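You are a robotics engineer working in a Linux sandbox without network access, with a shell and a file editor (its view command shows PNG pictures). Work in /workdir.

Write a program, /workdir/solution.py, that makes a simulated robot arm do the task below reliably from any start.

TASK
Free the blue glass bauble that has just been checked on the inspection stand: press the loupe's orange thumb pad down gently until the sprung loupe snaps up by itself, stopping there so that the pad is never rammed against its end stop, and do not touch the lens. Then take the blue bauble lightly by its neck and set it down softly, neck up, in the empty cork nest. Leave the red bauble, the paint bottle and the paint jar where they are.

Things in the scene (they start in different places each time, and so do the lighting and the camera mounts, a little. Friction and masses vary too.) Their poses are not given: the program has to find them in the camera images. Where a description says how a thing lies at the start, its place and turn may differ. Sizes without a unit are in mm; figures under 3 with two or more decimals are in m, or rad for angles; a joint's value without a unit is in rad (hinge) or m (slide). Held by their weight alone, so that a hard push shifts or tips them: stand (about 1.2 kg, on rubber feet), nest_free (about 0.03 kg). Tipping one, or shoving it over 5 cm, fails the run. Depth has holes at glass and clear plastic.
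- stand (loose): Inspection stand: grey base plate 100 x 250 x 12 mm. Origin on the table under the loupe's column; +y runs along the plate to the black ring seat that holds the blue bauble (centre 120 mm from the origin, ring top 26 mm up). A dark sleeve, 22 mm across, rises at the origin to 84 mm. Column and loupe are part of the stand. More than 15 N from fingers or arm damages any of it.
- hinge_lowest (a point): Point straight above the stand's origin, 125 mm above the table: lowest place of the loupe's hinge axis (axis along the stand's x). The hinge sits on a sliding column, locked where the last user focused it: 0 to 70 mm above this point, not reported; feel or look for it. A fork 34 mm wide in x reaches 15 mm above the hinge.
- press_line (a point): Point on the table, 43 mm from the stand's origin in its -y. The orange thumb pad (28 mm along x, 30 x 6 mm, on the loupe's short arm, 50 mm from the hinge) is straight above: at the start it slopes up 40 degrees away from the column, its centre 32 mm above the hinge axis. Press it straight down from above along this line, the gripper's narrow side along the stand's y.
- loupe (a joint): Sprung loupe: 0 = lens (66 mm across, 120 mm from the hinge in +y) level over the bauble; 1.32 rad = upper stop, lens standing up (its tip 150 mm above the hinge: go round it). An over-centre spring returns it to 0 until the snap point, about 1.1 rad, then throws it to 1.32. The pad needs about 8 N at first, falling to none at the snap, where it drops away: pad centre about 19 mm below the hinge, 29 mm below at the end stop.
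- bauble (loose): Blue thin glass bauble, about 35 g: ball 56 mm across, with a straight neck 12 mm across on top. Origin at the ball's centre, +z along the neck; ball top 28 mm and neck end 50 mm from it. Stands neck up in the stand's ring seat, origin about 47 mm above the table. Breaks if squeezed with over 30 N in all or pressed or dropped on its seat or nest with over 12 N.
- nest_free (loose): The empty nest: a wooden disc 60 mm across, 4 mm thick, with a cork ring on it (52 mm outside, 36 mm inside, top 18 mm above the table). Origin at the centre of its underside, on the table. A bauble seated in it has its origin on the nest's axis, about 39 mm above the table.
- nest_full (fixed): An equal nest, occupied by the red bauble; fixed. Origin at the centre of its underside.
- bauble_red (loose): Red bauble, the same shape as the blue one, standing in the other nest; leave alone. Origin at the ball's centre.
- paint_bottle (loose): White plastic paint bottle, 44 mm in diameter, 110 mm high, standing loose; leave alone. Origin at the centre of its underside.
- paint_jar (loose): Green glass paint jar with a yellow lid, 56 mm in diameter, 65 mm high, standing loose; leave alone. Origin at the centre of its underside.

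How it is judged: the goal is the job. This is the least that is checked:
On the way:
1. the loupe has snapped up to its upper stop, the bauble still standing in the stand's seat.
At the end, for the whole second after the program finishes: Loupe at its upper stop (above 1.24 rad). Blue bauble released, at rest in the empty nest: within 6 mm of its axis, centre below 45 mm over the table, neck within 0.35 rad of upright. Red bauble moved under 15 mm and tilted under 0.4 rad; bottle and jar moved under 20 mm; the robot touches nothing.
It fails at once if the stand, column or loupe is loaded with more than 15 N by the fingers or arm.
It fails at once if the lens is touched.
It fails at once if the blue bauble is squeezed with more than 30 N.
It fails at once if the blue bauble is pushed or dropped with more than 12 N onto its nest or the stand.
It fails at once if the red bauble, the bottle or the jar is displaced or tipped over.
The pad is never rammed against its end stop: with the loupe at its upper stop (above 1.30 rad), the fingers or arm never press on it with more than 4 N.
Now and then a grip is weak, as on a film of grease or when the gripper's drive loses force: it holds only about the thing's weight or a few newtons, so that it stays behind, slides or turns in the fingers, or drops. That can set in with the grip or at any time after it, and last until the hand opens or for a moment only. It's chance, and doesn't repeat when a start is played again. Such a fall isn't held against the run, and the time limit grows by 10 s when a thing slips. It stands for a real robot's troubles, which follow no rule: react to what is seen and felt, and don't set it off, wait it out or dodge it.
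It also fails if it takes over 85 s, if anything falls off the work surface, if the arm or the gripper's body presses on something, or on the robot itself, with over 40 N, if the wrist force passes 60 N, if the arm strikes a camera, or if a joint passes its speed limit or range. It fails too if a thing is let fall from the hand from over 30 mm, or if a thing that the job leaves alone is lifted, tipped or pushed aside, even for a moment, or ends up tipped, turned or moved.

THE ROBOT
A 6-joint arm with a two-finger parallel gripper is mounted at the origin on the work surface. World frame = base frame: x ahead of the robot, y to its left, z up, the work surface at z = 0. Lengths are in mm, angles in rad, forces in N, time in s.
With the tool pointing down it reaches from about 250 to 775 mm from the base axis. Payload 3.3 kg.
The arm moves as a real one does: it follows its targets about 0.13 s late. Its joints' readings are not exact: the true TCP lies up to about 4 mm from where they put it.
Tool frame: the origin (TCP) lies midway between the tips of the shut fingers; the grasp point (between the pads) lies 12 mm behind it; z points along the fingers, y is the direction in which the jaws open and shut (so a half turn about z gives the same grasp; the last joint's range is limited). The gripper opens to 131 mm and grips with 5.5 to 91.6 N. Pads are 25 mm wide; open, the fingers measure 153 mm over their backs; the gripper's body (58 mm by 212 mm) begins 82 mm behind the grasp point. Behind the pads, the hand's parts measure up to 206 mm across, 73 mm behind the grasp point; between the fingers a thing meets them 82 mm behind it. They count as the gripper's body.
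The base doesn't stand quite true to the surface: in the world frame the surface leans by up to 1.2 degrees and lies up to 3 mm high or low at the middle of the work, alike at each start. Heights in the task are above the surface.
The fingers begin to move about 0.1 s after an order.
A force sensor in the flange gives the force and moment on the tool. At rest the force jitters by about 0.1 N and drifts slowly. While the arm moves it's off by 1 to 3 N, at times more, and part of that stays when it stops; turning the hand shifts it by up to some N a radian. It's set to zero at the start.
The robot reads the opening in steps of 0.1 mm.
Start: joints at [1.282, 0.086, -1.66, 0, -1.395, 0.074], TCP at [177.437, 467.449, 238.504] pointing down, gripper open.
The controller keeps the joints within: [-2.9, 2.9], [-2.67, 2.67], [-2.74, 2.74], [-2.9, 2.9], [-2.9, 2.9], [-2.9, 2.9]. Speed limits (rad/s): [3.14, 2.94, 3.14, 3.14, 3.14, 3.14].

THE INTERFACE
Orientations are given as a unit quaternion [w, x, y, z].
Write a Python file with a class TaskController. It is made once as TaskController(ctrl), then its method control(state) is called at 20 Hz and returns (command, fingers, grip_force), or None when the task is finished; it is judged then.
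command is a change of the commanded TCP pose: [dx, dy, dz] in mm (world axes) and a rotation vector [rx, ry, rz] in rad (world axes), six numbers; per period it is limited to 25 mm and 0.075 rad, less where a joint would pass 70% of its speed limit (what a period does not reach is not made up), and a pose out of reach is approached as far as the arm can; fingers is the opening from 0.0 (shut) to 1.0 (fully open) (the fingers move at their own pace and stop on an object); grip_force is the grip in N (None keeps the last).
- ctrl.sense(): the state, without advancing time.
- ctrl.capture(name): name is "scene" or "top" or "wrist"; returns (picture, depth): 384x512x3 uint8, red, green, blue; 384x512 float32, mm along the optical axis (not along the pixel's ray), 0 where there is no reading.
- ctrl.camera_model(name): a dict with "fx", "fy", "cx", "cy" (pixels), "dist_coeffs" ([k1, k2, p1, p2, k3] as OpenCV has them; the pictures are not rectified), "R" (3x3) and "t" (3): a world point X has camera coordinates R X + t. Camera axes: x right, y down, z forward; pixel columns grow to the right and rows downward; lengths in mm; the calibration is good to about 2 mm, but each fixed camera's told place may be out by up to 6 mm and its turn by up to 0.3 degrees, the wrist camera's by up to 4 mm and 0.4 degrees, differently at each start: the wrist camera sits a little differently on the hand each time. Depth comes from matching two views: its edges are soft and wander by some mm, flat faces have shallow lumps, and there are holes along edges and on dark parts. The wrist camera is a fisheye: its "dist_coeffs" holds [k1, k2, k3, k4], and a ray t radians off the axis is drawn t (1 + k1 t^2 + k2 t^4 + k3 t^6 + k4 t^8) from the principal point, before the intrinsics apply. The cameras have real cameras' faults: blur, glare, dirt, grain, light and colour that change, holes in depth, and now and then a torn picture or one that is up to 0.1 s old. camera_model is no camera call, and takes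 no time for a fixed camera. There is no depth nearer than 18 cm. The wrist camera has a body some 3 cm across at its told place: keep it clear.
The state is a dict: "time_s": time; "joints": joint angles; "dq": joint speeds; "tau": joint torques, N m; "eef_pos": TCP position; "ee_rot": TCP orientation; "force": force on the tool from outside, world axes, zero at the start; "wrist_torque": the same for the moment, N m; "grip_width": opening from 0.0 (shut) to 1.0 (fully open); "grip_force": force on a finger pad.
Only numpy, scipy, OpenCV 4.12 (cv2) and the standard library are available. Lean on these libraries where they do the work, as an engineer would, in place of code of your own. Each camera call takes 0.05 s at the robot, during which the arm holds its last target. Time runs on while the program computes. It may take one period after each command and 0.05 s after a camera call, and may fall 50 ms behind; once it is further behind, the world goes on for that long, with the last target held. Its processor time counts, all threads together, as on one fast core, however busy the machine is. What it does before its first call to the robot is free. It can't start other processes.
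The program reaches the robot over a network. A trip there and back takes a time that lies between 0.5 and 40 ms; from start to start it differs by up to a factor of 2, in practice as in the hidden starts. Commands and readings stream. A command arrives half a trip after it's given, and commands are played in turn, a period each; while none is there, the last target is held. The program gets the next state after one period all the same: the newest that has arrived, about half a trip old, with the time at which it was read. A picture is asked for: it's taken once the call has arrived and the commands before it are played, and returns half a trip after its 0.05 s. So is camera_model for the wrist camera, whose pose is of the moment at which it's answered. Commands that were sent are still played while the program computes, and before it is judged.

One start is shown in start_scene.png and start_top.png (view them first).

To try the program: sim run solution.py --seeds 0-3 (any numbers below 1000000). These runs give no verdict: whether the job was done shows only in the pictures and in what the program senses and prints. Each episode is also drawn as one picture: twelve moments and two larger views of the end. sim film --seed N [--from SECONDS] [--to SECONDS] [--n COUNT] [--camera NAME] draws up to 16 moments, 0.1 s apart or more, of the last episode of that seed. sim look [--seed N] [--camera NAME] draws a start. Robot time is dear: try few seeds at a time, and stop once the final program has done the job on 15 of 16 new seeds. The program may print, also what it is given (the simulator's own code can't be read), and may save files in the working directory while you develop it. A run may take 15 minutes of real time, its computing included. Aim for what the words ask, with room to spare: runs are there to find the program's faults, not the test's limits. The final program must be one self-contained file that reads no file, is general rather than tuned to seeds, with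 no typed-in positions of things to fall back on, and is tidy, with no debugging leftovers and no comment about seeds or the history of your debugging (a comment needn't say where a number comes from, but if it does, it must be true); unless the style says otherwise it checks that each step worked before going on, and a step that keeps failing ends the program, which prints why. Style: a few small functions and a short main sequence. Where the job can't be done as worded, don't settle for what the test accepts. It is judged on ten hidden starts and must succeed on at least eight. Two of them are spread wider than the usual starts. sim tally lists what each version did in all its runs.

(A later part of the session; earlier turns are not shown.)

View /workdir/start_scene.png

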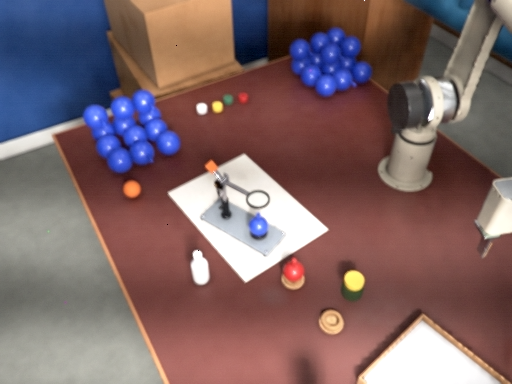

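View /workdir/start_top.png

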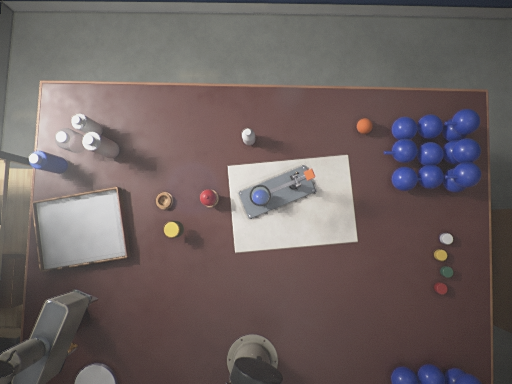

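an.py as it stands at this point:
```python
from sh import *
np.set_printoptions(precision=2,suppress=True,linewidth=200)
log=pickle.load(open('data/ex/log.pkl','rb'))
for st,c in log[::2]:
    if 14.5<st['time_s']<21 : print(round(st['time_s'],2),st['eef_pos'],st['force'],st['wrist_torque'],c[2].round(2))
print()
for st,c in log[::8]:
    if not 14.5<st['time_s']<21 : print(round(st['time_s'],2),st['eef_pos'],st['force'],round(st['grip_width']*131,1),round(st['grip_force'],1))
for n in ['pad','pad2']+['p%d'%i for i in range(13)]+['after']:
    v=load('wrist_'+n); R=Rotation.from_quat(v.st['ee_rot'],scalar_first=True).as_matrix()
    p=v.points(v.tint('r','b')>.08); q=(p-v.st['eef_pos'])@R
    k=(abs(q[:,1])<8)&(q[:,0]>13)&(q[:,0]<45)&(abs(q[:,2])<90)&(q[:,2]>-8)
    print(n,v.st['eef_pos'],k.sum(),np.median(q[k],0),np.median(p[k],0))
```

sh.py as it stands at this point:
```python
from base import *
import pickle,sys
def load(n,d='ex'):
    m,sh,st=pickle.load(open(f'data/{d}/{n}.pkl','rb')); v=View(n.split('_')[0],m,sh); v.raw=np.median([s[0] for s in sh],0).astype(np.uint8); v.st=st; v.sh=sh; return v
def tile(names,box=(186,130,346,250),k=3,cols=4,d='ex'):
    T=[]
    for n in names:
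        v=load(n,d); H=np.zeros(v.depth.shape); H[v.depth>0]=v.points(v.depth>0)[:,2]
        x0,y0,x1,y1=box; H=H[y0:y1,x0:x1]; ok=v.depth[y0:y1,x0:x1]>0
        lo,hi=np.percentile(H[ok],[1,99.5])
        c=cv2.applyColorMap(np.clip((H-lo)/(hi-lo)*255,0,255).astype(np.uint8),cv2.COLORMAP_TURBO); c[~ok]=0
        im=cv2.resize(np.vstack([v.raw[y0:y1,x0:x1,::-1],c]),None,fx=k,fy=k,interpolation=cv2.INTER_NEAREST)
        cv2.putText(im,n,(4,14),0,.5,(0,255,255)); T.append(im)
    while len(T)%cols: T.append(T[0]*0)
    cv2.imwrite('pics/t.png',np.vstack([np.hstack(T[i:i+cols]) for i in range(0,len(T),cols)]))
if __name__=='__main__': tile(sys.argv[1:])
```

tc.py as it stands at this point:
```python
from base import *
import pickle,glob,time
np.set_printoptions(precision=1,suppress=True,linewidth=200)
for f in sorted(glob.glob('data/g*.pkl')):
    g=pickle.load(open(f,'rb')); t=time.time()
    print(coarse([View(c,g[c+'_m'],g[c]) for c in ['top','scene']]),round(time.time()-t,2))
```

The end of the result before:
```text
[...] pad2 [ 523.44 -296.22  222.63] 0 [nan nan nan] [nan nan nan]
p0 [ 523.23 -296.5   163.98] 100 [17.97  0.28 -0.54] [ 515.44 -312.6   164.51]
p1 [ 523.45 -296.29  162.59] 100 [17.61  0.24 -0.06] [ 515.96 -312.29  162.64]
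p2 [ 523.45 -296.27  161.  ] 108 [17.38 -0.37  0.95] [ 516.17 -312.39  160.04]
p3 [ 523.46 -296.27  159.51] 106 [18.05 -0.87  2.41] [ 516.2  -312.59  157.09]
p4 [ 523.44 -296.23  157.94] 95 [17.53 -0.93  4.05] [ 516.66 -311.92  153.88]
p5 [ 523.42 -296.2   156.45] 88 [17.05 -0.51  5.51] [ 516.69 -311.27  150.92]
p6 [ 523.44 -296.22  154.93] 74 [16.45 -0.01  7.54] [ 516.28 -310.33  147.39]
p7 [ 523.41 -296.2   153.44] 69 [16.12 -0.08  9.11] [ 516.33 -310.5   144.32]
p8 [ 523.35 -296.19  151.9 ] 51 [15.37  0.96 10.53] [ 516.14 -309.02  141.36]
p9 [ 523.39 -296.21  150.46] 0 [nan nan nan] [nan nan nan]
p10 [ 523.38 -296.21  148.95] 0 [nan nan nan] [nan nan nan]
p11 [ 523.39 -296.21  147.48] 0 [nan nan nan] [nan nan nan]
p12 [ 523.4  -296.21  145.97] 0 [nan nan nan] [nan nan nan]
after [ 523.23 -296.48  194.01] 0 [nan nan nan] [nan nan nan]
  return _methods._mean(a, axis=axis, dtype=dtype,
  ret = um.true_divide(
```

```bash
cd /workdir; cat > an2.py <<'E'
from sh import *
np.set_printoptions(precision=2,suppress=True,linewidth=200)
log=pickle.load(open('data/ex/log.pkl','rb'))
Q=np.array([s['joints'] for s,c in log]); P=np.array([s['eef_pos'] for s,c in log])
a2=Q[:,1]; a3=Q[:,1]-Q[:,2]; a5=a3-Q[:,4]
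r=P[:,0]*np.cos(Q[:,0])+P[:,1]*np.sin(Q[:,0]); lat=-P[:,0]*np.sin(Q[:,0])+P[:,1]*np.cos(Q[:,0])
print('lat',lat.mean(),lat.std(),a5.mean(),a5.std())
o=np.ones(len(r));z=o*0
A=np.vstack([np.c_[np.sin(a2),np.cos(a2),np.sin(a3),np.cos(a3),o,z,np.sin(a5)],np.c_[np.cos(a2),-np.sin(a2),np.cos(a3),-np.sin(a3),z,o,np.cos(a5)]])
c,res,*_=np.linalg.lstsq(A,np.r_[r,P[:,2]],rcond=None); print(c,res)
def plane(v,at,rad=150):
    p=v.points(v.depth>0); p=p[(np.linalg.norm((p-at)[:,:2],axis=1)<rad)&(abs(p[:,2])<25)]
    A=np.c_[p[:,:2]-at[:2],np.ones(len(p))]; w=np.ones(len(p),bool)
    for i in range(6):
        c=np.linalg.lstsq(A[w],p[w,2],rcond=None)[0]; r=p[:,2]-A@c; w=abs(r)<2*r[w].std()
    return c
for n in ['nestA','nestB']:
    v=load('wrist_'+n); at=np.array([504,276,0.]); c=plane(v,at); p=v.points(v.depth>0); p=p[np.linalg.norm((p-at)[:,:2],axis=1)<45]
    h=p[:,2]-(p[:,:2]-at[:2])@c[:2]-c[2]; q=p[(h>10)&(h<25)]
    r=optimize.least_squares(lambda x:np.linalg.norm(q[:,:2]-x[:2],axis=1)-x[2],[*at[:2],22],loss='cauchy'); print(n,np.degrees(c[:2]),c[2],r.x,len(q))
    d=np.linalg.norm(p[:,:2]-r.x[:2],axis=1); print([round(float(np.median(h[(d>=k)&(d<k+2)])),1) for k in range(2,36,2)])
for n in ['ballH','ball','ball2','g0','g1','g2','g3','g4']:
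    v=load('wrist_'+n); p=v.points(v.tint('b','g')>.1); p=p[np.linalg.norm((p-v.st['eef_pos'])[:,:2],axis=1)<50]
    r=optimize.least_squares(lambda c:np.linalg.norm(p-c,axis=1)-28,p.mean(0)-UP*15,loss='cauchy'); 
    r2=optimize.least_squares(lambda c:np.linalg.norm(p-c[:3],axis=1)-c[3],np.r_[r.x,28],loss='cauchy'); 
    q=p[p[:,2]>r.x[2]+42]
    print(n,r.x,r.x-v.st['eef_pos'],r2.x,len(p),len(q),np.median(q,0)-r.x,plane(v,v.st['eef_pos'])[2])
ax=np.array([597.1-524.8,-156.4+294.2,0]); ax/=np.linalg.norm(ax); ex=np.cross(ax,UP)
T=[]
for n in ['pad','p0','p6','p8','p9','p12','after']:
    v=load('wrist_'+n); p=v.points(v.depth>0); warm=v.tint('r','b')[v.depth>0]>.08
    q=(p-[524.8,-294.2,157])@np.c_[ex,ax,UP]; k=abs(q[:,0])<10
    im=np.zeros((480,480,3),np.uint8)
    for a,w in zip(q[k],warm[k]): cv2.circle(im,(int(160+a[1]*4),int(260-a[2]*4)),1,(0,140,255) if w else (200,200,200),-1)
    t=(v.st['eef_pos']-[524.8,-294.2,157]); y=t@ax
    cv2.rectangle(im,(int(160+(y-12.5)*4),int(260-t[2]*4)),(int(160+(y+12.5)*4),0),(0,255,0)); cv2.putText(im,n,(4,14),0,.5,(0,255,255)); T.append(im)
T.append(im*0); cv2.imwrite('pics/t.png',np.vstack([np.hstack(T[:4]),np.hstack(T[4:])]))
E
python3 an2.py
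```

View /workdir/pics/t.png

```text
lat -36.87336585927329 0.1589161989676335 3.1414879686412265 0.002261148945600872
[391.75  -0.06 472.24   0.     0.02 279.03 348.34] [0.42]
nestA [-0.66  0.47] 3.7091396818801554 [507.59 275.24  21.64] 326
[3.2, 3.3, 3.3, 3.6, 3.8, 3.9, 4.1, 8.5, 14.2, 17.0, 16.4, 12.8, 5.6, 2.5, 0.7, 0.3, 0.1]
nestB [0.1 0.7] 4.074490793018913 [505.81 276.64  21.6 ] 330
[3.4, 3.6, 3.3, 3.5, 3.5, 4.0, 4.7, 10.1, 14.6, 16.9, 16.4, 12.0, 4.6, 2.4, 0.8, 0.2, 0.0]
ballH [ 596.44 -156.6    45.99] [   1.09   -9.92 -298.8 ] [ 596.59 -155.97   49.     25.71] 244 8 [-1.09 -0.37 46.62] 0.32673110053709403
ball [ 596.92 -156.21   46.15] [   1.62   -9.53 -104.8 ] [ 597.01 -155.96   46.87   27.39] 569 51 [ 1.2   1.   49.38] -0.2299350260455683
ball2 [ 597.21 -156.35   46.5 ] [  3.07  -9.91 -61.99] [ 597.29 -156.03   47.06   27.47] 711 69 [ 1.28  2.17 49.33] -0.014288459004273108
g0 [ 597.29 -156.12   46.3 ] [ -0.04   0.36 -34.81] [ 597.45 -155.8    46.9    27.42] 953 89 [ 1.66  1.52 49.45] -0.1868079134250588
g1 [ 597.7  -156.67   46.68] [  0.3   -0.33 -34.43] [ 597.78 -156.54   46.87   27.79] 755 34 [ 3.2   4.26 47.53] -0.2191559975924342
g2 [ 597.29 -156.49   85.57] [  0.52  -0.   -34.4 ] [ 597.45 -156.24   85.98   27.57] 737 34 [ 3.51  3.8  47.54] -0.036879949519618496
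g3 [504.67 275.69 165.36] [  0.49  -0.27 -34.32] [504.62 275.62 165.25  28.11] 844 73 [ 1.53  3.72 48.47] 4.13984763665154
g4 [504.59 276.31  65.43] [ -0.03  -0.33 -35.16] [504.68 276.44  65.65  27.77] 856 75 [ 1.45  3.53 47.88] 3.614039502891264
```

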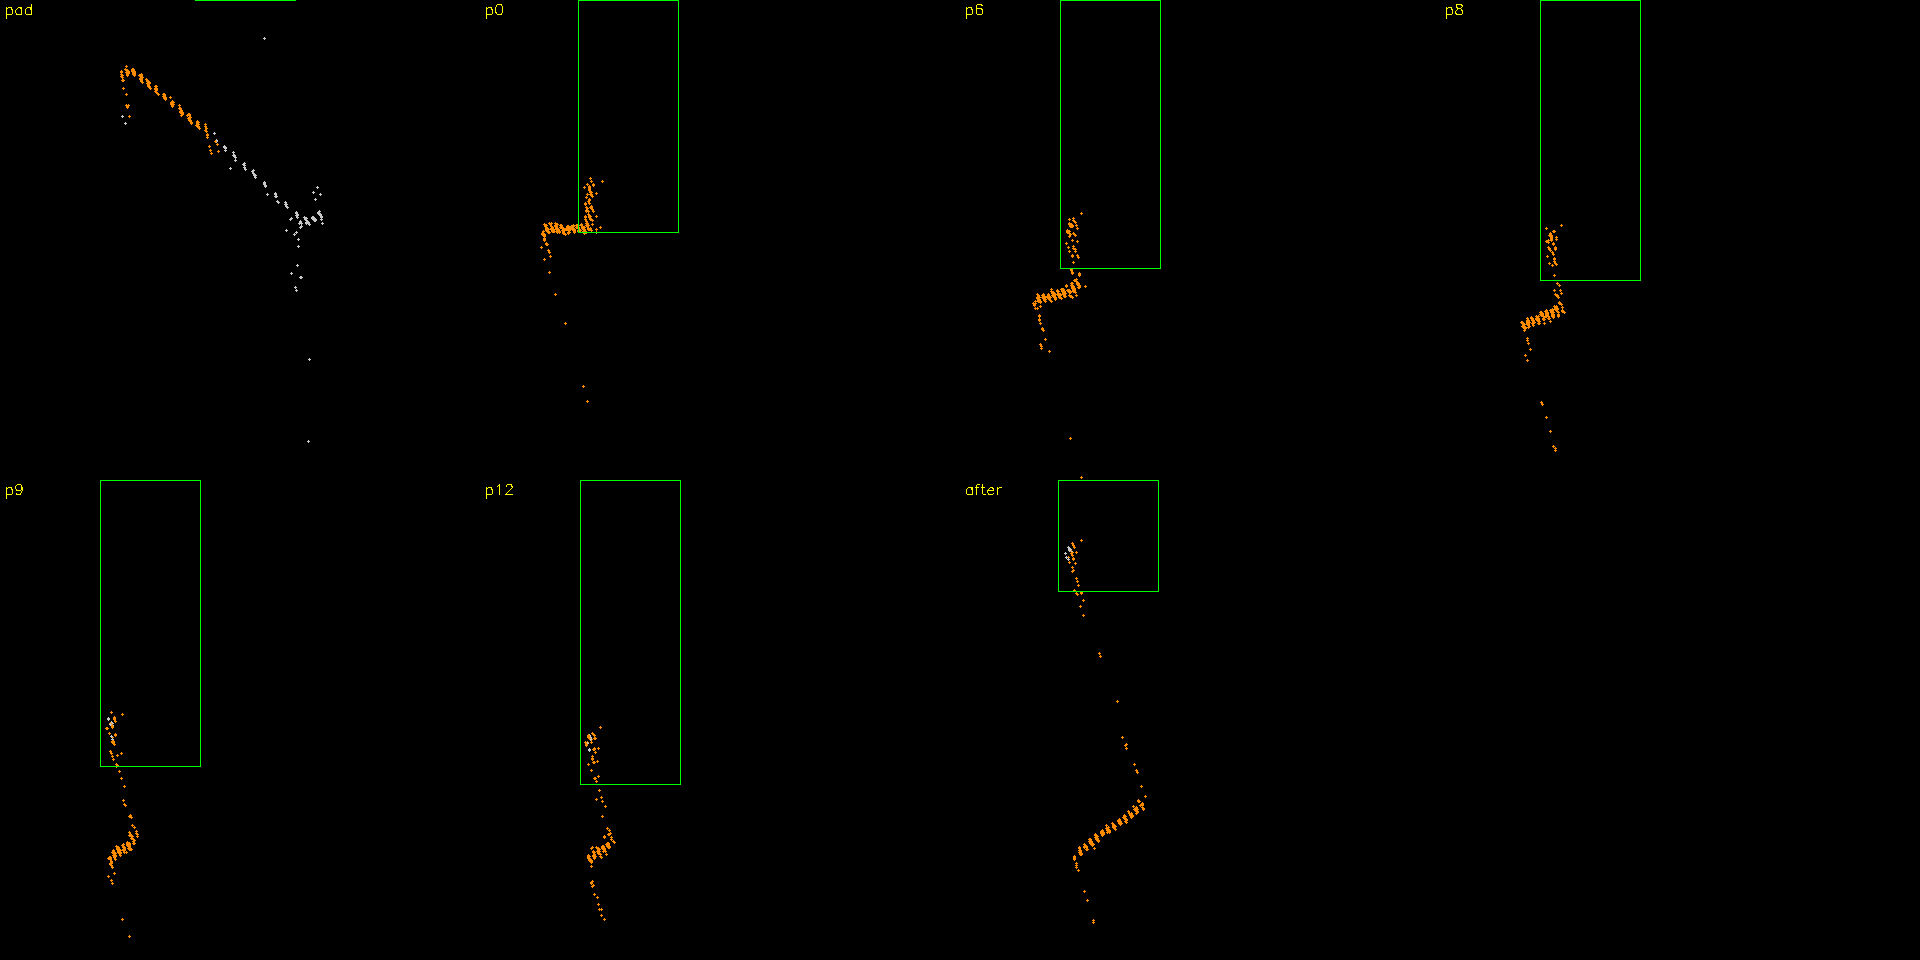

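```bash
cd /workdir; cat > solution.py <<'E'
"""Snap the loupe up by its thumb pad, then move the blue bauble into the empty nest.

The fixed cameras give rough places, the wrist camera exact ones. Lengths are in mm.
Every action is a generator that yields one command per control period.
"""
import cv2
import numpy as np
from scipy import ndimage, optimize
from scipy.spatial.transform import Rotation

PERIOD = 0.05
UP = np.array([0.0, 0.0, 1.0])
FULL_OPENING = 131.0
GRIP = 8.0                  # N on each pad
YAW_RANGE = 2.75            # how far the hand may turn from pointing away from the base
LOOK_HEIGHT = 150.0         # of the TCP over the table, for a look at nest or bauble

BALL_RADIUS = 28.0
NECK_WIDTH = 12.0
NECK_GRASP = 33.0           # TCP over the ball's centre when holding the neck
SEATED = 39.0               # ball's centre over the table when in the nest
UPRIGHT = 0.2               # rad
PAD_TO_BAUBLE = 158.0       # seen from above, with the loupe down
PAD_SLOPE = np.radians(40)
PRESS_LINE = -43.0          # along the stand, from the hinge
FINGER_HALF_WIDTH = 10.5    # at the tip

# The hand as boxes in the tool frame (centre, half size): body, camera, wrist.
HAND = [((0, 0, -145), (29, 106, 60)), ((77, 10, -183), (20, 20, 20)), ((0, 0, -290), (55, 55, 90))]


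class Failed(Exception):
    """A step did not work; the message says why."""


def heading(vector):
    return np.arctan2(vector[1], vector[0])


def spread(a, b):
    """Distance as seen from above."""
    return np.linalg.norm((a - b)[..., :2], axis=-1)


def orientation(pose):
    """A pose is (x, y, z, yaw, pitch): the wrist camera sits towards yaw; pitch 0 points down."""
    return Rotation.from_euler("ZYX", [pose[3], pose[4], np.pi])


def make_pose(position, yaw, pitch=0.0):
    """The pose with the yaw that the last joint can reach, or the nearest to it."""
    turn = (yaw - heading(position) + np.pi) % (2 * np.pi) - np.pi
    return np.r_[position, heading(position) + np.clip(turn, -YAW_RANGE, YAW_RANGE), pitch]


class View:
    """Averaged pictures from one camera, and its geometry."""

    def __init__(self, name, model, shots, shift=0.0):
        self.lens = cv2.fisheye if name == "wrist" else cv2
        self.K = np.array([[model["fx"], 0, model["cx"]], [0, model["fy"], model["cy"]], [0, 0, 1.0]])
        self.dist, self.R = np.array(model["dist_coeffs"], float), np.array(model["R"])
        self.eye = -self.R.T @ model["t"] + shift
        pictures, depths = (np.array(s, np.float32) for s in zip(*shots))
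        self.rgb = cv2.GaussianBlur(pictures.mean(0), (0, 0), 0.8)
        depth = depths.sum(0) / np.maximum((depths > 0).sum(0), 1)
        jump = cv2.dilate(depth, None) - cv2.erode(np.where(depth > 0, depth, 1e5), None)
        self.depth = np.where(jump < 0.05 * depth, depth, 0)    # edges smear between near and far

    def tint(self, channels):
        """How far the first colour channel exceeds the second, whatever the brightness."""
        a, b = (self.rgb[..., "rgb".index(c)] for c in channels)
        return (a - b) / (self.rgb.sum(2) + 30)

    def rays(self, pixels):
        if not len(pixels):
            return np.empty((0, 3))
        xy = self.lens.undistortPoints(np.array(pixels, float)[:, None], self.K, self.dist)[:, 0]
        return np.c_[xy, np.ones(len(xy))] @ self.R

    def points(self, mask=True):
        v, u = np.nonzero(mask & (self.depth > 0))
        return self.eye + self.rays(np.c_[u, v]) * self.depth[v, u, None]

    def sample(self, image, points):
        """The image's values where the world points are seen."""
        local = (points.reshape(-1, 1, 3) - self.eye) @ self.R.T
        uv = self.lens.projectPoints(local, np.zeros(3), np.zeros(3), self.K, self.dist)[0][:, 0]
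        return ndimage.map_coordinates(image, uv.T[::-1], order=1).reshape(points.shape[:-1])


class Robot:
    def __init__(self, ctrl):
        self.ctrl, self.state = ctrl, ctrl.sense()
        self.goal = self.pose()
        self.opening = 35.0
        self.camera_shift = np.zeros(3)     # wrist camera's true place less its told one, tool frame
        self.obstacles = np.empty((0, 3))

    def pose(self):
        angles = Rotation.from_quat(self.state["ee_rot"], scalar_first=True).as_euler("ZYX")
        return make_pose(self.state["eef_pos"], *angles[:2])

    def width(self):
        return self.state["grip_width"] * FULL_OPENING

    def look(self, name="wrist", count=3):
        shots = [self.ctrl.capture(name) for _ in range(count)]
        shift = orientation(self.goal).apply(self.camera_shift) if name == "wrist" else 0.0
        return View(name, self.ctrl.camera_model(name), shots, shift)

    def step(self, pose):
        turn = (orientation(pose) * orientation(self.goal).inv()).as_rotvec()
        command, self.goal = np.r_[(pose - self.goal)[:3], turn], pose
        yield command, self.opening / FULL_OPENING, GRIP

    def wait(self, seconds):
        """Holds still and returns the force at rest."""
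        forces = []
        for _ in range(round(seconds / PERIOD)):
            yield from self.step(self.goal)
            forces.append(self.state["force"])
        return np.mean(forces[-4:], axis=0)

    def glide(self, pose, speed=300.0):
        start, change = self.goal, pose - self.goal
        if np.abs(change).max() < 0.01:
            return
        seconds = np.pi / 2 * max(0.25, np.linalg.norm(change[:3]) / speed, np.linalg.norm(change[3:]) / 1.35)
        for phase in np.linspace(0, np.pi, int(seconds / PERIOD) + 2)[1:]:
            yield from self.step(start + change * (1 - np.cos(phase)) / 2)

    def move(self, pose, speed=300.0):
        """Glides to the pose, settles, and checks that the arm is there."""
        for _ in range(2):
            yield from self.glide(pose, speed)
            yield from self.wait(0.4)
            error = np.abs(self.pose() - pose)
            if error[:3].max() < 4 and error[3:].max() < 0.03:
                return
            self.goal = self.pose()
        raise Failed(f"the arm cannot reach {pose[:3].round()}")

    def shifted(self, change):
        return self.goal + np.r_[change, 0, 0]

    def feel(self, change, speed, limit):
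        """Creeps by change; stops and returns True if the force changes by more than limit."""
        rest = yield from self.wait(0.2)
        count = int(np.linalg.norm(change) / speed / PERIOD) + 1
        for _ in range(count):
            yield from self.step(self.shifted(change / count))
            if np.linalg.norm(self.state["force"] - rest) > limit:
                return True
        return False

    def set_opening(self, opening):
        self.opening = opening
        yield from self.wait(0.7)


# ---- Seeing ----

def robust_fit(residuals, start, scale=1.0):
    return optimize.least_squares(residuals, start, loss="cauchy", f_scale=scale)


def table_height(points, scale):
    """Fits the table among the points; returns its z as a function of place."""
    low = points[np.abs(points[:, 2]) < 30]
    if len(low) < 200:
        raise Failed("the depth picture shows no table")
    low = low[::len(low) // 2000 + 1]
    plane = robust_fit(lambda c: low[:, :2] @ c[:2] + c[2] - low[:, 2], [0, 0, np.median(low[:, 2])], scale).x
    return lambda p: p[..., :2] @ plane[:2] + plane[2]


def in_reach(points):
    return (points[..., 0] > 200) & (spread(points, 0) < 800)


def lone_blue_balls(views):
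    """Rough places of blue things of one bauble's size."""
    places = []
    for view in views:
        _, _, stats, centres = cv2.connectedComponentsWithStats(np.uint8(view.tint("bg") > 0.08))
        area = stats[:, cv2.CC_STAT_AREA]
        rays = view.rays(centres[(area > 60) & (area < 800)])
        places.extend(view.eye + rays * (45 - view.eye[2]) / rays[:, 2:])
    return [place for place in places if in_reach(place)]


def spot_stand(views):
    """Rough places of the bauble and of the pad: orange in both views, where the stand could hold it."""
    turn, radius, z = np.meshgrid(np.radians(np.arange(0, 360, 2)), PAD_TO_BAUBLE + np.array([-8, 0, 8]),
                                  np.arange(100, 200, 5))
    offsets = np.stack([radius * np.cos(turn), radius * np.sin(turn), z], -1).reshape(-1, 3)
    found = []
    for ball in lone_blue_balls(views):
        places = ball + offsets
        orange = np.min([v.sample(np.minimum(v.tint("rg"), v.tint("gb")), places) for v in views], axis=0)
        near = np.linalg.norm(places - places[orange.argmax()], axis=1) < 25
        if orange.max() > 0.035:
            found.append((orange.max(), ball, places[near & (orange > 0.7 * orange.max())].mean(0)))
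    if not found:
        raise Failed("no stand with a blue bauble and an orange pad is in view")
    return max(found, key=lambda f: f[0])[1:]


def spot_obstacles(views):
    """Points on everything that stands up from the table, with z as height over it."""
    clouds = []
    for view in views:
        points = view.points()
        points = points[(points[:, 0] > 200) & (spread(points, 0) < 900)]
        points[:, 2] -= table_height(points, 3.0)(points)
        clouds.append(points[(points[:, 2] > 35) & (points[:, 2] < 230)])
    return np.unique(np.round(np.vstack(clouds) / 6), axis=0) * 6


def spot_nests(views, obstacles):
    """Rough places of low, cork-coloured discs, the likeliest first."""
    x, y = np.mgrid[200:800:4.0, -600:600:4.0]
    grid = np.dstack([x, y, np.full_like(x, 12)])
    contrast = []
    for view in views:
        tan = cv2.GaussianBlur(view.sample(view.tint("gb"), grid), (0, 0), 1.5)
        around = ndimage.median_filter(tan[::3, ::3], 13).repeat(3, 0).repeat(3, 1)
        contrast.append(cv2.erode(tan, cv2.getStructuringElement(cv2.MORPH_ELLIPSE, (9, 9))) - around)
    score = np.min(contrast, axis=0) * in_reach(grid)
    peaks = (score == ndimage.maximum_filter(score, 13)) & (score > 0.005)
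    places = grid[peaks][np.argsort(-score[peaks])]
    return [place for place in places if (spread(obstacles, place) < 20).sum() < 10][:3]


def find_nest(view, guess):
    """The empty nest's origin, from its ring in the wrist camera's depth; None if it is not there."""
    points = view.points()
    points = points[spread(points, guess) < 150]
    table = table_height(points, 1.0)
    height = points[:, 2] - table(points)
    ring = points[(height > 11) & (height < 23) & (spread(points, guess) < 45)]
    if len(ring) < 60:
        return None
    fit = robust_fit(lambda c: spread(ring[:, :2], c) - 22, np.median(ring[:, :2], axis=0), 2.0)
    inside = height[spread(points[:, :2], fit.x) < 12]
    if np.median(np.abs(fit.fun)) > 3 or len(inside) < 10 or np.median(inside) > 9:
        return None
    return np.r_[fit.x, table(fit.x)]


def find_hinge(view, guess, axis):
    """The middle of the loupe's hinge, from the face of its pad; None if the pad is not seen whole."""
    points = view.points(view.tint("rb") > 0.06)
    points = points[np.linalg.norm(points - guess, axis=1) < 40]
    outward = UP * np.sin(PAD_SLOPE) - axis * np.cos(PAD_SLOPE)
    frame = np.array([np.cross(axis, UP), outward, UP * np.cos(PAD_SLOPE) + axis * np.sin(PAD_SLOPE)])
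    if len(points) < 50:
        return None
    local = points @ frame.T
    level = np.median(local[:, 2])
    low, high = np.percentile(local[np.abs(local[:, 2] - level) < 3], [3, 97], axis=0)
    if not (19 < high[0] - low[0] < 34 and high[1] - low[1] > 15):
        return None
    return np.array([(low[0] + high[0]) / 2, high[1] - 64, level - 3]) @ frame


def loupe_angle(view, hinge, axis, finger_z):
    """From the part of the pad that shows beyond and below the fingers; nan if none does."""
    points = view.points()
    x, y, z = np.array([np.cross(axis, UP), -axis, UP]) @ (points[points[:, 2] < finger_z] - hinge).T
    pad = (np.abs(x) < 11) & (y > 30) & (np.abs(np.hypot(y, z) - 58) < 9)
    return PAD_SLOPE + 3 / 58 - np.median(np.arctan2(z[pad], y[pad])) if pad.sum() >= 10 else np.nan


def find_ball(view, guess):
    """The centre of the blue ball near guess, or None."""
    points = view.points(view.tint("bg") > 0.07)
    points = points[np.linalg.norm(points - guess, axis=1) < 70]
    if len(points) < 100:
        return None
    fit = robust_fit(lambda c: np.linalg.norm(points - c, axis=1) - BALL_RADIUS, np.median(points, axis=0) - UP * 20)
    return fit.x if np.median(np.abs(fit.fun)) < 1.5 else None


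def find_neck(view, centre):
    """The direction of the bauble's neck, or None."""
    points = view.points(view.tint("bg") > 0.05) - centre
    sight = (centre - view.eye) / np.linalg.norm(centre - view.eye)
    points = points[np.abs(np.linalg.norm(points, axis=1) - 44) < 10] + 4 * sight    # from surface to axis
    if len(points) < 6:
        return None
    directions = points / np.linalg.norm(points, axis=1, keepdims=True)
    alike = directions @ directions.T > np.cos(0.25)
    neck = directions[alike[alike.sum(1).argmax()]].mean(0)
    return neck / np.linalg.norm(neck)


# ---- Keeping clear ----

def clearance(robot, pose, ball=None):
    """Least distance of the obstacles from the hand and from a ball held at a place in the tool frame."""
    local = orientation(pose).inv().apply(robot.obstacles - pose[:3])
    boxes = HAND + [((0, 0, -42), (13, robot.opening / 2 + 13, 42))]
    gaps = [np.linalg.norm(np.maximum(np.abs(local - centre) - half, 0), axis=1).min() for centre, half in boxes]
    if ball is not None:
        gaps.append(np.linalg.norm(local - ball, axis=1).min() - BALL_RADIUS)
    return min(gaps)


def clearest(robot, poses):
    """The first of the poses that has room to spare, or else the one with the most."""
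    best = max(poses, key=lambda pose: min(clearance(robot, pose), 20))
    if clearance(robot, best) < 3:
        raise Failed(f"there is no room for the hand at {best[:3].round()}")
    return best


def travel(robot, pose, ball=None, speed=300.0):
    """Goes up, across at the lowest clear height, and down to the pose."""
    for z in np.arange(max(robot.goal[2], pose[2]), 380, 15):
        start, end = np.r_[robot.goal[:2], z, robot.goal[3:]], np.r_[pose[:2], z, pose[3:]]
        if all(clearance(robot, between, ball) > 20 for between in np.linspace(start, end, 20)):
            yield from robot.glide(start, speed)
            yield from robot.glide(end, speed)
            yield from robot.move(pose, speed)
            return
    raise Failed(f"there is no clear way to {pose[:3].round()}")


def any_yaw(position, yaw, pitch=0.0, most=np.pi):
    """Poses at a position, turned further and further from a yaw."""
    return [make_pose(position, yaw + sign * turn, pitch) for turn in np.arange(0, most, 0.2) for sign in (1, -1)]


# ---- The steps ----

def survey(robot):
    """Rough places of bauble, pad and nest; notes what else stands on the table."""
    views = [robot.look(name, 5) for name in ("top", "scene")]
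    bauble, pad = spot_stand(views)
    obstacles = spot_obstacles(views)
    on_stand = np.min([spread(obstacles, place) for place in np.linspace(bauble, pad, 8)], axis=0) < 55
    others = obstacles[~on_stand & (spread(obstacles, robot.goal[:3]) > 150)]
    robot.obstacles = np.vstack([others, others + 15 * UP])     # thin tops are lost in the depth
    return bauble, pad, spot_nests(views, obstacles)


def measure_nest(robot, guesses):
    """Finds the nest from two sides: half the difference is the error in the wrist camera's place."""
    for guess in guesses:
        places = []
        for yaw in (np.pi / 2, -np.pi / 2):
            pose = make_pose(np.r_[guess[:2], LOOK_HEIGHT], yaw)
            if not places:
                yield from robot.glide(np.r_[pose[:2], robot.goal[2], pose[3:]], 400)
            yield from robot.move(pose)
            places.append(find_nest(robot.look(), guess))
            if places[-1] is None:
                break
        else:
            nest = np.mean(places, axis=0)
            robot.camera_shift = orientation(robot.goal).inv().apply(nest - places[1]) * (1, 1, 0)
            return nest
        yield from robot.glide(robot.shifted(100 * UP))
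    raise Failed("the empty nest was not found")


def measure_hinge(robot, pad, axis):
    """Looks down on the pad, with the wrist camera on the side away from the lens."""
    robot.opening = 0.0
    yield from robot.glide(np.r_[robot.goal[:2], pad[2] + 70, robot.goal[3:]])
    for offset in (20, 35, 10):
        yield from robot.move(make_pose(pad + 70 * UP + offset * axis, heading(-axis)), 400)
        hinge = find_hinge(robot.look(), pad, axis)
        if hinge is not None:
            return hinge
    raise Failed("the wrist camera does not see the thumb pad")


def press_pad(robot, hinge, axis):
    """Presses the pad down until it is seen to drop away from the fingers."""
    # A flat fingertip on the pad's top edge all but locks by friction. So the fingertip's edge lands
    # on the pad's face, and goes along with it until the fingers are centred on the press line.
    landing = PRESS_LINE + FINGER_HALF_WIDTH
    face = -PRESS_LINE * np.tan(PAD_SLOPE) + 3 / np.cos(PAD_SLOPE)
    yield from robot.move(make_pose(hinge + landing * axis + (face + 9) * UP, heading(-axis)), 150)
    rest = yield from robot.wait(0.2)
    if not (yield from robot.feel(-18 * UP, 6, 2.0)):
        raise Failed("the fingers did not feel the thumb pad")
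    z_error = robot.pose()[2] - (hinge[2] + face)
    print("DBG z_error", z_error)
    robot.camera_shift[2] -= z_error
    hinge = hinge + z_error * UP

    for height, speed in ((16, 15), (-5, 15)):
        target = hinge + PRESS_LINE * axis + height * UP
        if (yield from robot.feel(target - robot.goal[:3], speed, 8.0)):
            raise Failed("the thumb pad resists too much")
    while robot.goal[2] > hinge[2] - 15.5:
        force = yield from robot.wait(0.25)
        angle = loupe_angle(robot.look(count=2), hinge, axis, robot.goal[2] - 4)
        print("DBG", round(robot.pose()[2] - hinge[2], 1), round(angle, 3), (force - rest).round(1))
        if angle > 1.23 or force[2] - rest[2] > 6:
            break
        yield from robot.step(robot.shifted(-UP))

    yield from robot.move(robot.shifted(45 * UP), 150)
    angle = loupe_angle(robot.look(), hinge, axis, robot.goal[2] - 4)
    print("DBG final", angle)
    if not angle > 1.23:
        raise Failed("the loupe did not snap up")
    return z_error


def go_round_loupe(robot, hinge, axis):
    """Passes the raised lens on the base's side, turning the wrist camera away from it."""
    side = np.cross(axis, UP)
    side *= -np.sign(side @ hinge)
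    x, y, z = np.mgrid[-35:36:14, -65:46:11, -130:151:14].reshape(3, -1, 1)
    robot.obstacles = np.vstack([robot.obstacles, hinge + x * side + y * axis + z * UP])
    above = hinge + 120 * UP
    yield from robot.glide(make_pose(above + PRESS_LINE * axis, heading(-axis)))
    yield from robot.glide(make_pose(above + 40 * axis + 130 * side, heading(-side)))
    yield from robot.glide(make_pose(above + 120 * axis, heading(axis)))


def measure_bauble(robot, guess):
    """The centre and neck direction of the bauble once it lies still, wherever it is."""
    centre = None
    for _ in range(12):
        if centre is None or spread(centre, robot.goal[:3]) > 30:
            above = np.r_[guess[:2], LOOK_HEIGHT]
            yield from travel(robot, clearest(robot, any_yaw(above, robot.goal[3])))
        view, last = robot.look(), centre
        centre = find_ball(view, guess)
        if centre is None:
            balls = lone_blue_balls([robot.look("top"), robot.look("scene")])
            guess = min(balls, key=lambda ball: spread(ball, guess), default=guess)
            continue
        guess, neck = centre, find_neck(view, centre)
        if last is not None and neck is not None and np.linalg.norm(centre - last) < 1:
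            return centre, neck
        yield from robot.wait(0.3)
    raise Failed("the blue bauble was not found at rest")


def held_ball(robot, expected, width):
    """The ball's centre in the tool frame, or None if the fingers have lost it."""
    if abs(robot.width() - width) > 4:
        return None
    if expected[2] < 0:     # between the pads it is too near for depth
        return expected
    hand, tcp = orientation(robot.pose()), robot.pose()[:3]
    centre = find_ball(robot.look(), tcp + hand.apply(expected))
    return expected if centre is None else hand.inv().apply(centre - tcp)


def take(robot, centre, neck):
    """Lifts the bauble by its neck, or by its ball if it has toppled. Returns how it is held, or None."""
    if neck[2] > np.cos(UPRIGHT):
        above, width, poses = NECK_GRASP, NECK_WIDTH, any_yaw(centre + NECK_GRASP * UP, robot.goal[3])
    else:
        above, width, poses = -8.0, 2 * BALL_RADIUS, any_yaw(centre - 8 * UP, heading(neck), most=0.5)
    robot.opening = width + 20
    grasp = clearest(robot, poses)
    yield from travel(robot, np.r_[centre + 58 * UP, grasp[3:]])
    yield from robot.move(grasp + np.r_[8 * UP, 0, 0], 100)
    if not (yield from robot.feel(-8 * UP, 10, 3.0)):
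        yield from robot.set_opening(0.0)
    yield from robot.move(robot.shifted(25 * UP), 60)
    ball = held_ball(robot, above * UP, width)
    print("DBG take", centre, neck, robot.width(), ball)
    return None if ball is None else (ball, width)


def set_down(robot, ball, width, tilt, nest):
    """Carries the bauble to the nest and lowers it until it is felt to sit; rights it by part of its tilt."""
    seat = nest + SEATED * UP
    if tilt < UPRIGHT:
        poses = any_yaw(seat, robot.goal[3])
    else:
        poses = any_yaw(seat, heading(nest), -tilt / np.ceil(tilt / 0.72), most=1.7)
    pose = clearest(robot, [p - np.r_[orientation(p).apply(ball), 0, 0] for p in poses])
    for gap in (30, 5):
        target = np.r_[seat + gap * UP - orientation(pose).apply(ball), pose[3:]]
        yield from (travel(robot, target, ball, 200) if gap == 30 else robot.move(target, 50))
        ball = held_ball(robot, ball, width)
        print("DBG held", robot.width(), ball)
        if ball is None:
            return
    touched = yield from robot.feel(-9 * UP, 4, 1.5)
    print("DBG touch", touched, robot.pose()[:3] + orientation(pose).apply(ball) - seat)


def let_go(robot):
    yield from robot.set_opening(robot.width() + 20)
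    yield from robot.glide(np.r_[robot.goal[:2], max(robot.goal[2], LOOK_HEIGHT), robot.goal[3:]], 150)


def main(robot):
    bauble, pad, nests = survey(robot)
    axis = (bauble - pad) * (1, 1, 0) / spread(bauble, pad)
    nest = yield from measure_nest(robot, nests)
    hinge = yield from measure_hinge(robot, pad, axis)
    print("DBG", bauble, pad, nests, nest, hinge, robot.camera_shift)
    nest[2] += yield from press_pad(robot, hinge, axis)
    yield from go_round_loupe(robot, hinge, axis)
    for _ in range(8):
        bauble, neck = yield from measure_bauble(robot, bauble)
        tilt = np.arccos(neck[2])
        print("DBG bauble", robot.state["time_s"], bauble - nest, neck, tilt)
        if spread(bauble, nest) < 8 and abs(bauble[2] - nest[2] - SEATED) < 4 and tilt < UPRIGHT:
            return
        hold = yield from take(robot, bauble, neck)
        if hold is not None:
            yield from set_down(robot, *hold, tilt, nest)
            bauble = nest + SEATED * UP
        yield from let_go(robot)
    raise Failed("the bauble keeps missing the nest")


class TaskController:
    def __init__(self, ctrl):
        self.robot = Robot(ctrl)
        self.steps = main(self.robot)

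    def control(self, state):
        self.robot.state = state
        try:
            return next(self.steps, None)
        except Failed as reason:
            print(f"Stopped: {reason}.")
            return None
E
cat > tc.py <<'E'
from solution import *
import pickle,glob,time
np.set_printoptions(precision=1,suppress=True,linewidth=200)
for f in sorted(glob.glob('data/g*.pkl')):
    g=pickle.load(open(f,'rb')); t=time.time()
    V=[View(c,g[c+'_m'],g[c]) for c in ['top','scene']]
    o=spot_obstacles(V)
    print(len(lone_blue_balls(V)),spot_stand(V),len(o),spot_nests(V,o),round(time.time()-t,2))
def L(n):
    m,sh,st=pickle.load(open(f'data/ex/wrist_{n}.pkl','rb')); return View('wrist',m,sh),st
for n in ['nestA','nestB']: print(find_nest(L(n)[0],np.array([504,276,10.])))
ax=np.array([597.1-524.8,-156.4+294.2,0]); ax/=np.linalg.norm(ax)
for n in ['padH','pad']: h=find_hinge(L(n)[0],np.array([524,-291,190.]),ax); print(h, spread(h,np.array([597.1,-156.4,0])))
for n in ['p%d'%i for i in range(13)]+['after']:
    v,st=L(n); print(n,round(st['eef_pos'][2]-h[2],1),round(loupe_angle(v,h,ax,st['eef_pos'][2]-4),3))
for n in ['ball','ball2','g0']:
    v,st=L(n); c=find_ball(v,np.array([595,-147,45.])); print(c,find_neck(v,c)*100)
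E
python3 tc.py
```

```text
1 (array([ 593.4, -151. ,   45. ]), array([ 525.9, -293.5,  195.2])) 3574 [array([500., 280.,  12.]), array([ 368., -600.,   12.])] 0.28
2 (array([535.1,  74.8,  45. ]), array([552.5, -81.3, 189. ])) 3936 [array([484., 248.,  12.]), array([ 376., -600.,   12.])] 0.26
2 (array([616.2, -61.9,  45. ]), array([ 623. , -224.5,  163.2])) 3890 [array([628., 260.,  12.]), array([ 376., -600.,   12.]), array([ 664., -436.,   12.])] 0.26
1 (array([543.4, -59.1,  45. ]), array([ 584.4, -215.2,  217.2])) 3776 [array([516., 328.,  12.]), array([ 668., -436.,   12.])] 0.21
1 (array([662.6, -17.2,  45. ]), array([ 583.9, -152.8,  229.5])) 3641 [array([428., 268.,  12.]), array([ 368., -600.,   12.]), array([ 660., -436.,   12.])] 0.22
2 (array([498.3,   1.3,  45. ]), array([ 468.7, -150.1,  161.4])) 3666 [array([480., 224.,  12.]), array([484., 224.,  12.]), array([ 372., -600.,   12.])] 0.24
2 (array([513.7,   1.3,  45. ]), array([ 464.4, -149.8,  207.3])) 3721 [array([456., 148.,  12.]), array([ 372., -600.,   12.])] 0.22
1 (array([ 618. , -107.7,   45. ]), array([ 555.5, -252.2,  212.2])) 3750 [array([424., 236.,  12.]), array([ 372., -600.,   12.])] 0.21
[507.4 274.8   3.7]
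[505.9 277.    4.1]
[ 545.2 -259.9  160.8] 115.77135246101146
[ 544.1 -259.5  161.3] 115.89994131533044
p0 2.7 nan
p1 1.3 nan
p2 -0.3 nan
p3 -1.8 nan
p4 -3.3 0.881
p5 -4.8 0.925
p6 -6.4 0.979
p7 -7.9 1.028
p8 -9.4 1.08
p9 -10.8 1.323
p10 -12.3 1.321
p11 -13.8 1.32
p12 -15.3 1.323
after 32.7 1.316
[ 596.9 -156.2   46.1] [  1.    1.3 100. ]
[ 597.3 -156.3   46.5] [  1.9   0.6 100. ]
[ 597.3 -156.    46.2] [  1.4   2.6 100. ]
```

```bash
cd /workdir; cat > tc2.py <<'E'
from solution import *
import pickle,glob,time
np.set_printoptions(precision=2,suppress=True,linewidth=200)
for f in sorted(glob.glob('data/g*.pkl')):
    g=pickle.load(open(f,'rb'))
    V=[View(c,g[c+'_m'],g[c]) for c in ['top','scene']]
    b,p=spot_stand(V)
    out=[]
    for view in V:
        for th in (.06,.08,.1):
            _,lab,stats,ce=cv2.connectedComponentsWithStats(np.uint8(view.tint("bg") > th))
            l=int(round(float(view.sample(lab.astype(float),b)))); out.append((int(stats[l,4]) if l else 0))
        out.append(round(float(view.sample(view.tint('bg'),b)),2))
    o=spot_obstacles(V); o=o[(abs(o[:,1])<430)&(o[:,0]>300)]
    from scipy.cluster.hierarchy import fclusterdata
    l=fclusterdata(o[:,:2],15,'distance')
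    print(out,[(o[l==k].mean(0)[:2].round().tolist(),int(o[l==k,2].max()),int((l==k).sum())) for k in set(l)])
E
python3 tc2.py
```

```text
[144, 0, 0, 0.08, 290, 254, 215, 0.13] [([796.0, -354.0], 54, 88), ([517.0, -235.0], 72, 9), ([564.0, -217.0], 204, 700), ([642.0, -138.0], 48, 1), ([528.0, -372.0], 42, 1), ([456.0, -390.0], 36, 1), ([480.0, -420.0], 36, 1), ([414.0, 248.0], 72, 201), ([610.0, 269.0], 78, 206), ([692.0, 65.0], 42, 6), ([705.0, 124.0], 108, 235)]
[167, 130, 0, 0.09, 370, 337, 299, 0.14] [([802.0, -353.0], 54, 99), ([401.0, 295.0], 66, 212), ([612.0, 272.0], 78, 255), ([696.0, 167.0], 108, 268), ([467.0, 23.0], 102, 5), ([539.0, -7.0], 198, 807), ([582.0, -90.0], 42, 1), ([492.0, -78.0], 36, 1), ([445.0, -47.0], 54, 5), ([465.0, -81.0], 48, 2), ([468.0, -102.0], 42, 1), ([438.0, -12.0], 48, 1), ([474.0, -42.0], 60, 1), ([489.0, -258.0], 42, 2), ([508.0, -222.0], 48, 3)]
[156, 94, 0, 0.09, 371, 341, 316, 0.27] [([395.0, 300.0], 66, 188), ([518.0, 241.0], 78, 232), ([794.0, -353.0], 54, 102), ([700.0, 88.0], 36, 3), ([731.0, 139.0], 108, 273), ([522.0, -396.0], 36, 1), ([546.0, -408.0], 36, 1), ([648.0, -267.0], 48, 2), ([531.0, -162.0], 48, 2), ([652.0, -224.0], 54, 10), ([540.0, -126.0], 42, 2), ([608.0, -147.0], 180, 841), ([576.0, -150.0], 96, 1), ([642.0, -108.0], 36, 1), ([588.0, -312.0], 78, 2), ([582.0, -330.0], 42, 1), ([558.0, -306.0], 96, 1), ([528.0, -312.0], 36, 1), ([540.0, -342.0], 36, 1), ([570.0, -366.0], 42, 1)]
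[139, 0, 0, 0.07, 346, 316, 295, 0.22] [([518.0, 198.0], 84, 254), ([427.0, 286.0], 72, 189), ([804.0, -356.0], 54, 96), ([731.0, 79.0], 108, 242), ([702.0, 24.0], 36, 1), ([540.0, -348.0], 48, 1), ([546.0, -324.0], 60, 1), ([456.0, -146.0], 54, 3), ([444.0, -180.0], 42, 2), ([480.0, -187.0], 78, 6), ([456.0, -216.0], 36, 1), ([480.0, -228.0], 36, 1), ([494.0, -294.0], 48, 3), ([504.0, -264.0], 60, 1), ([588.0, -270.0], 42, 2), ([564.0, -134.0], 216, 774), ([522.0, -132.0], 126, 1), ([516.0, -234.0], 48, 1)]
[0, 0, 0, 0.06, 355, 321, 287, 0.14] [([794.0, -354.0], 54, 100), ([702.0, -426.0], 36, 1), ([484.0, 346.0], 66, 186), ([640.0, 314.0], 78, 233), ([530.0, -358.0], 42, 3), ([504.0, -372.0], 42, 1), ([567.0, -237.0], 168, 2), ([704.0, 93.0], 108, 254), ([635.0, -74.0], 222, 719), ([576.0, -102.0], 66, 1), ([732.0, -3.0], 36, 2), ([726.0, -24.0], 36, 1), ([714.0, 24.0], 36, 1), ([528.0, -234.0], 36, 1)]
[189, 131, 5217, 0.1, 393, 378, 352, 0.11] [([803.0, -361.0], 48, 72), ([441.0, 306.0], 66, 180), ([522.0, 393.0], 78, 244), ([712.0, 72.0], 108, 242), ([404.0, -216.0], 36, 3), ([441.0, -244.0], 90, 8), ([432.0, -282.0], 36, 1), ([420.0, -165.0], 36, 2), ([486.0, -66.0], 162, 870)]
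[151, 0, 0, 0.07, 334, 305, 270, 0.23] [([802.0, -355.0], 54, 83), ([636.0, 15.0], 42, 4), ([666.0, 78.0], 108, 233), ([438.0, -252.0], 36, 1), ([450.0, -234.0], 42, 1), ([493.0, -72.0], 210, 716), ([408.0, -126.0], 36, 1), ([384.0, -222.0], 36, 1), ([396.0, -204.0], 36, 1), ([348.0, -318.0], 54, 1), ([378.0, -276.0], 84, 1), ([454.0, 319.0], 72, 214), ([568.0, 403.0], 78, 223)]
[178, 0, 0, 0.07, 288, 240, 198, 0.13] [([454.0, 370.0], 78, 220), ([541.0, 283.0], 72, 220), ([795.0, -359.0], 54, 84), ([701.0, 84.0], 108, 237), ([666.0, 42.0], 36, 1), ([672.0, 24.0], 36, 1), ([552.0, -342.0], 42, 2), ([595.0, -275.0], 66, 6), ([576.0, -310.0], 42, 8), ([591.0, -179.0], 222, 714), ([498.0, -336.0], 60, 1), ([654.0, -162.0], 48, 1), ([678.0, -150.0], 36, 1)]
```

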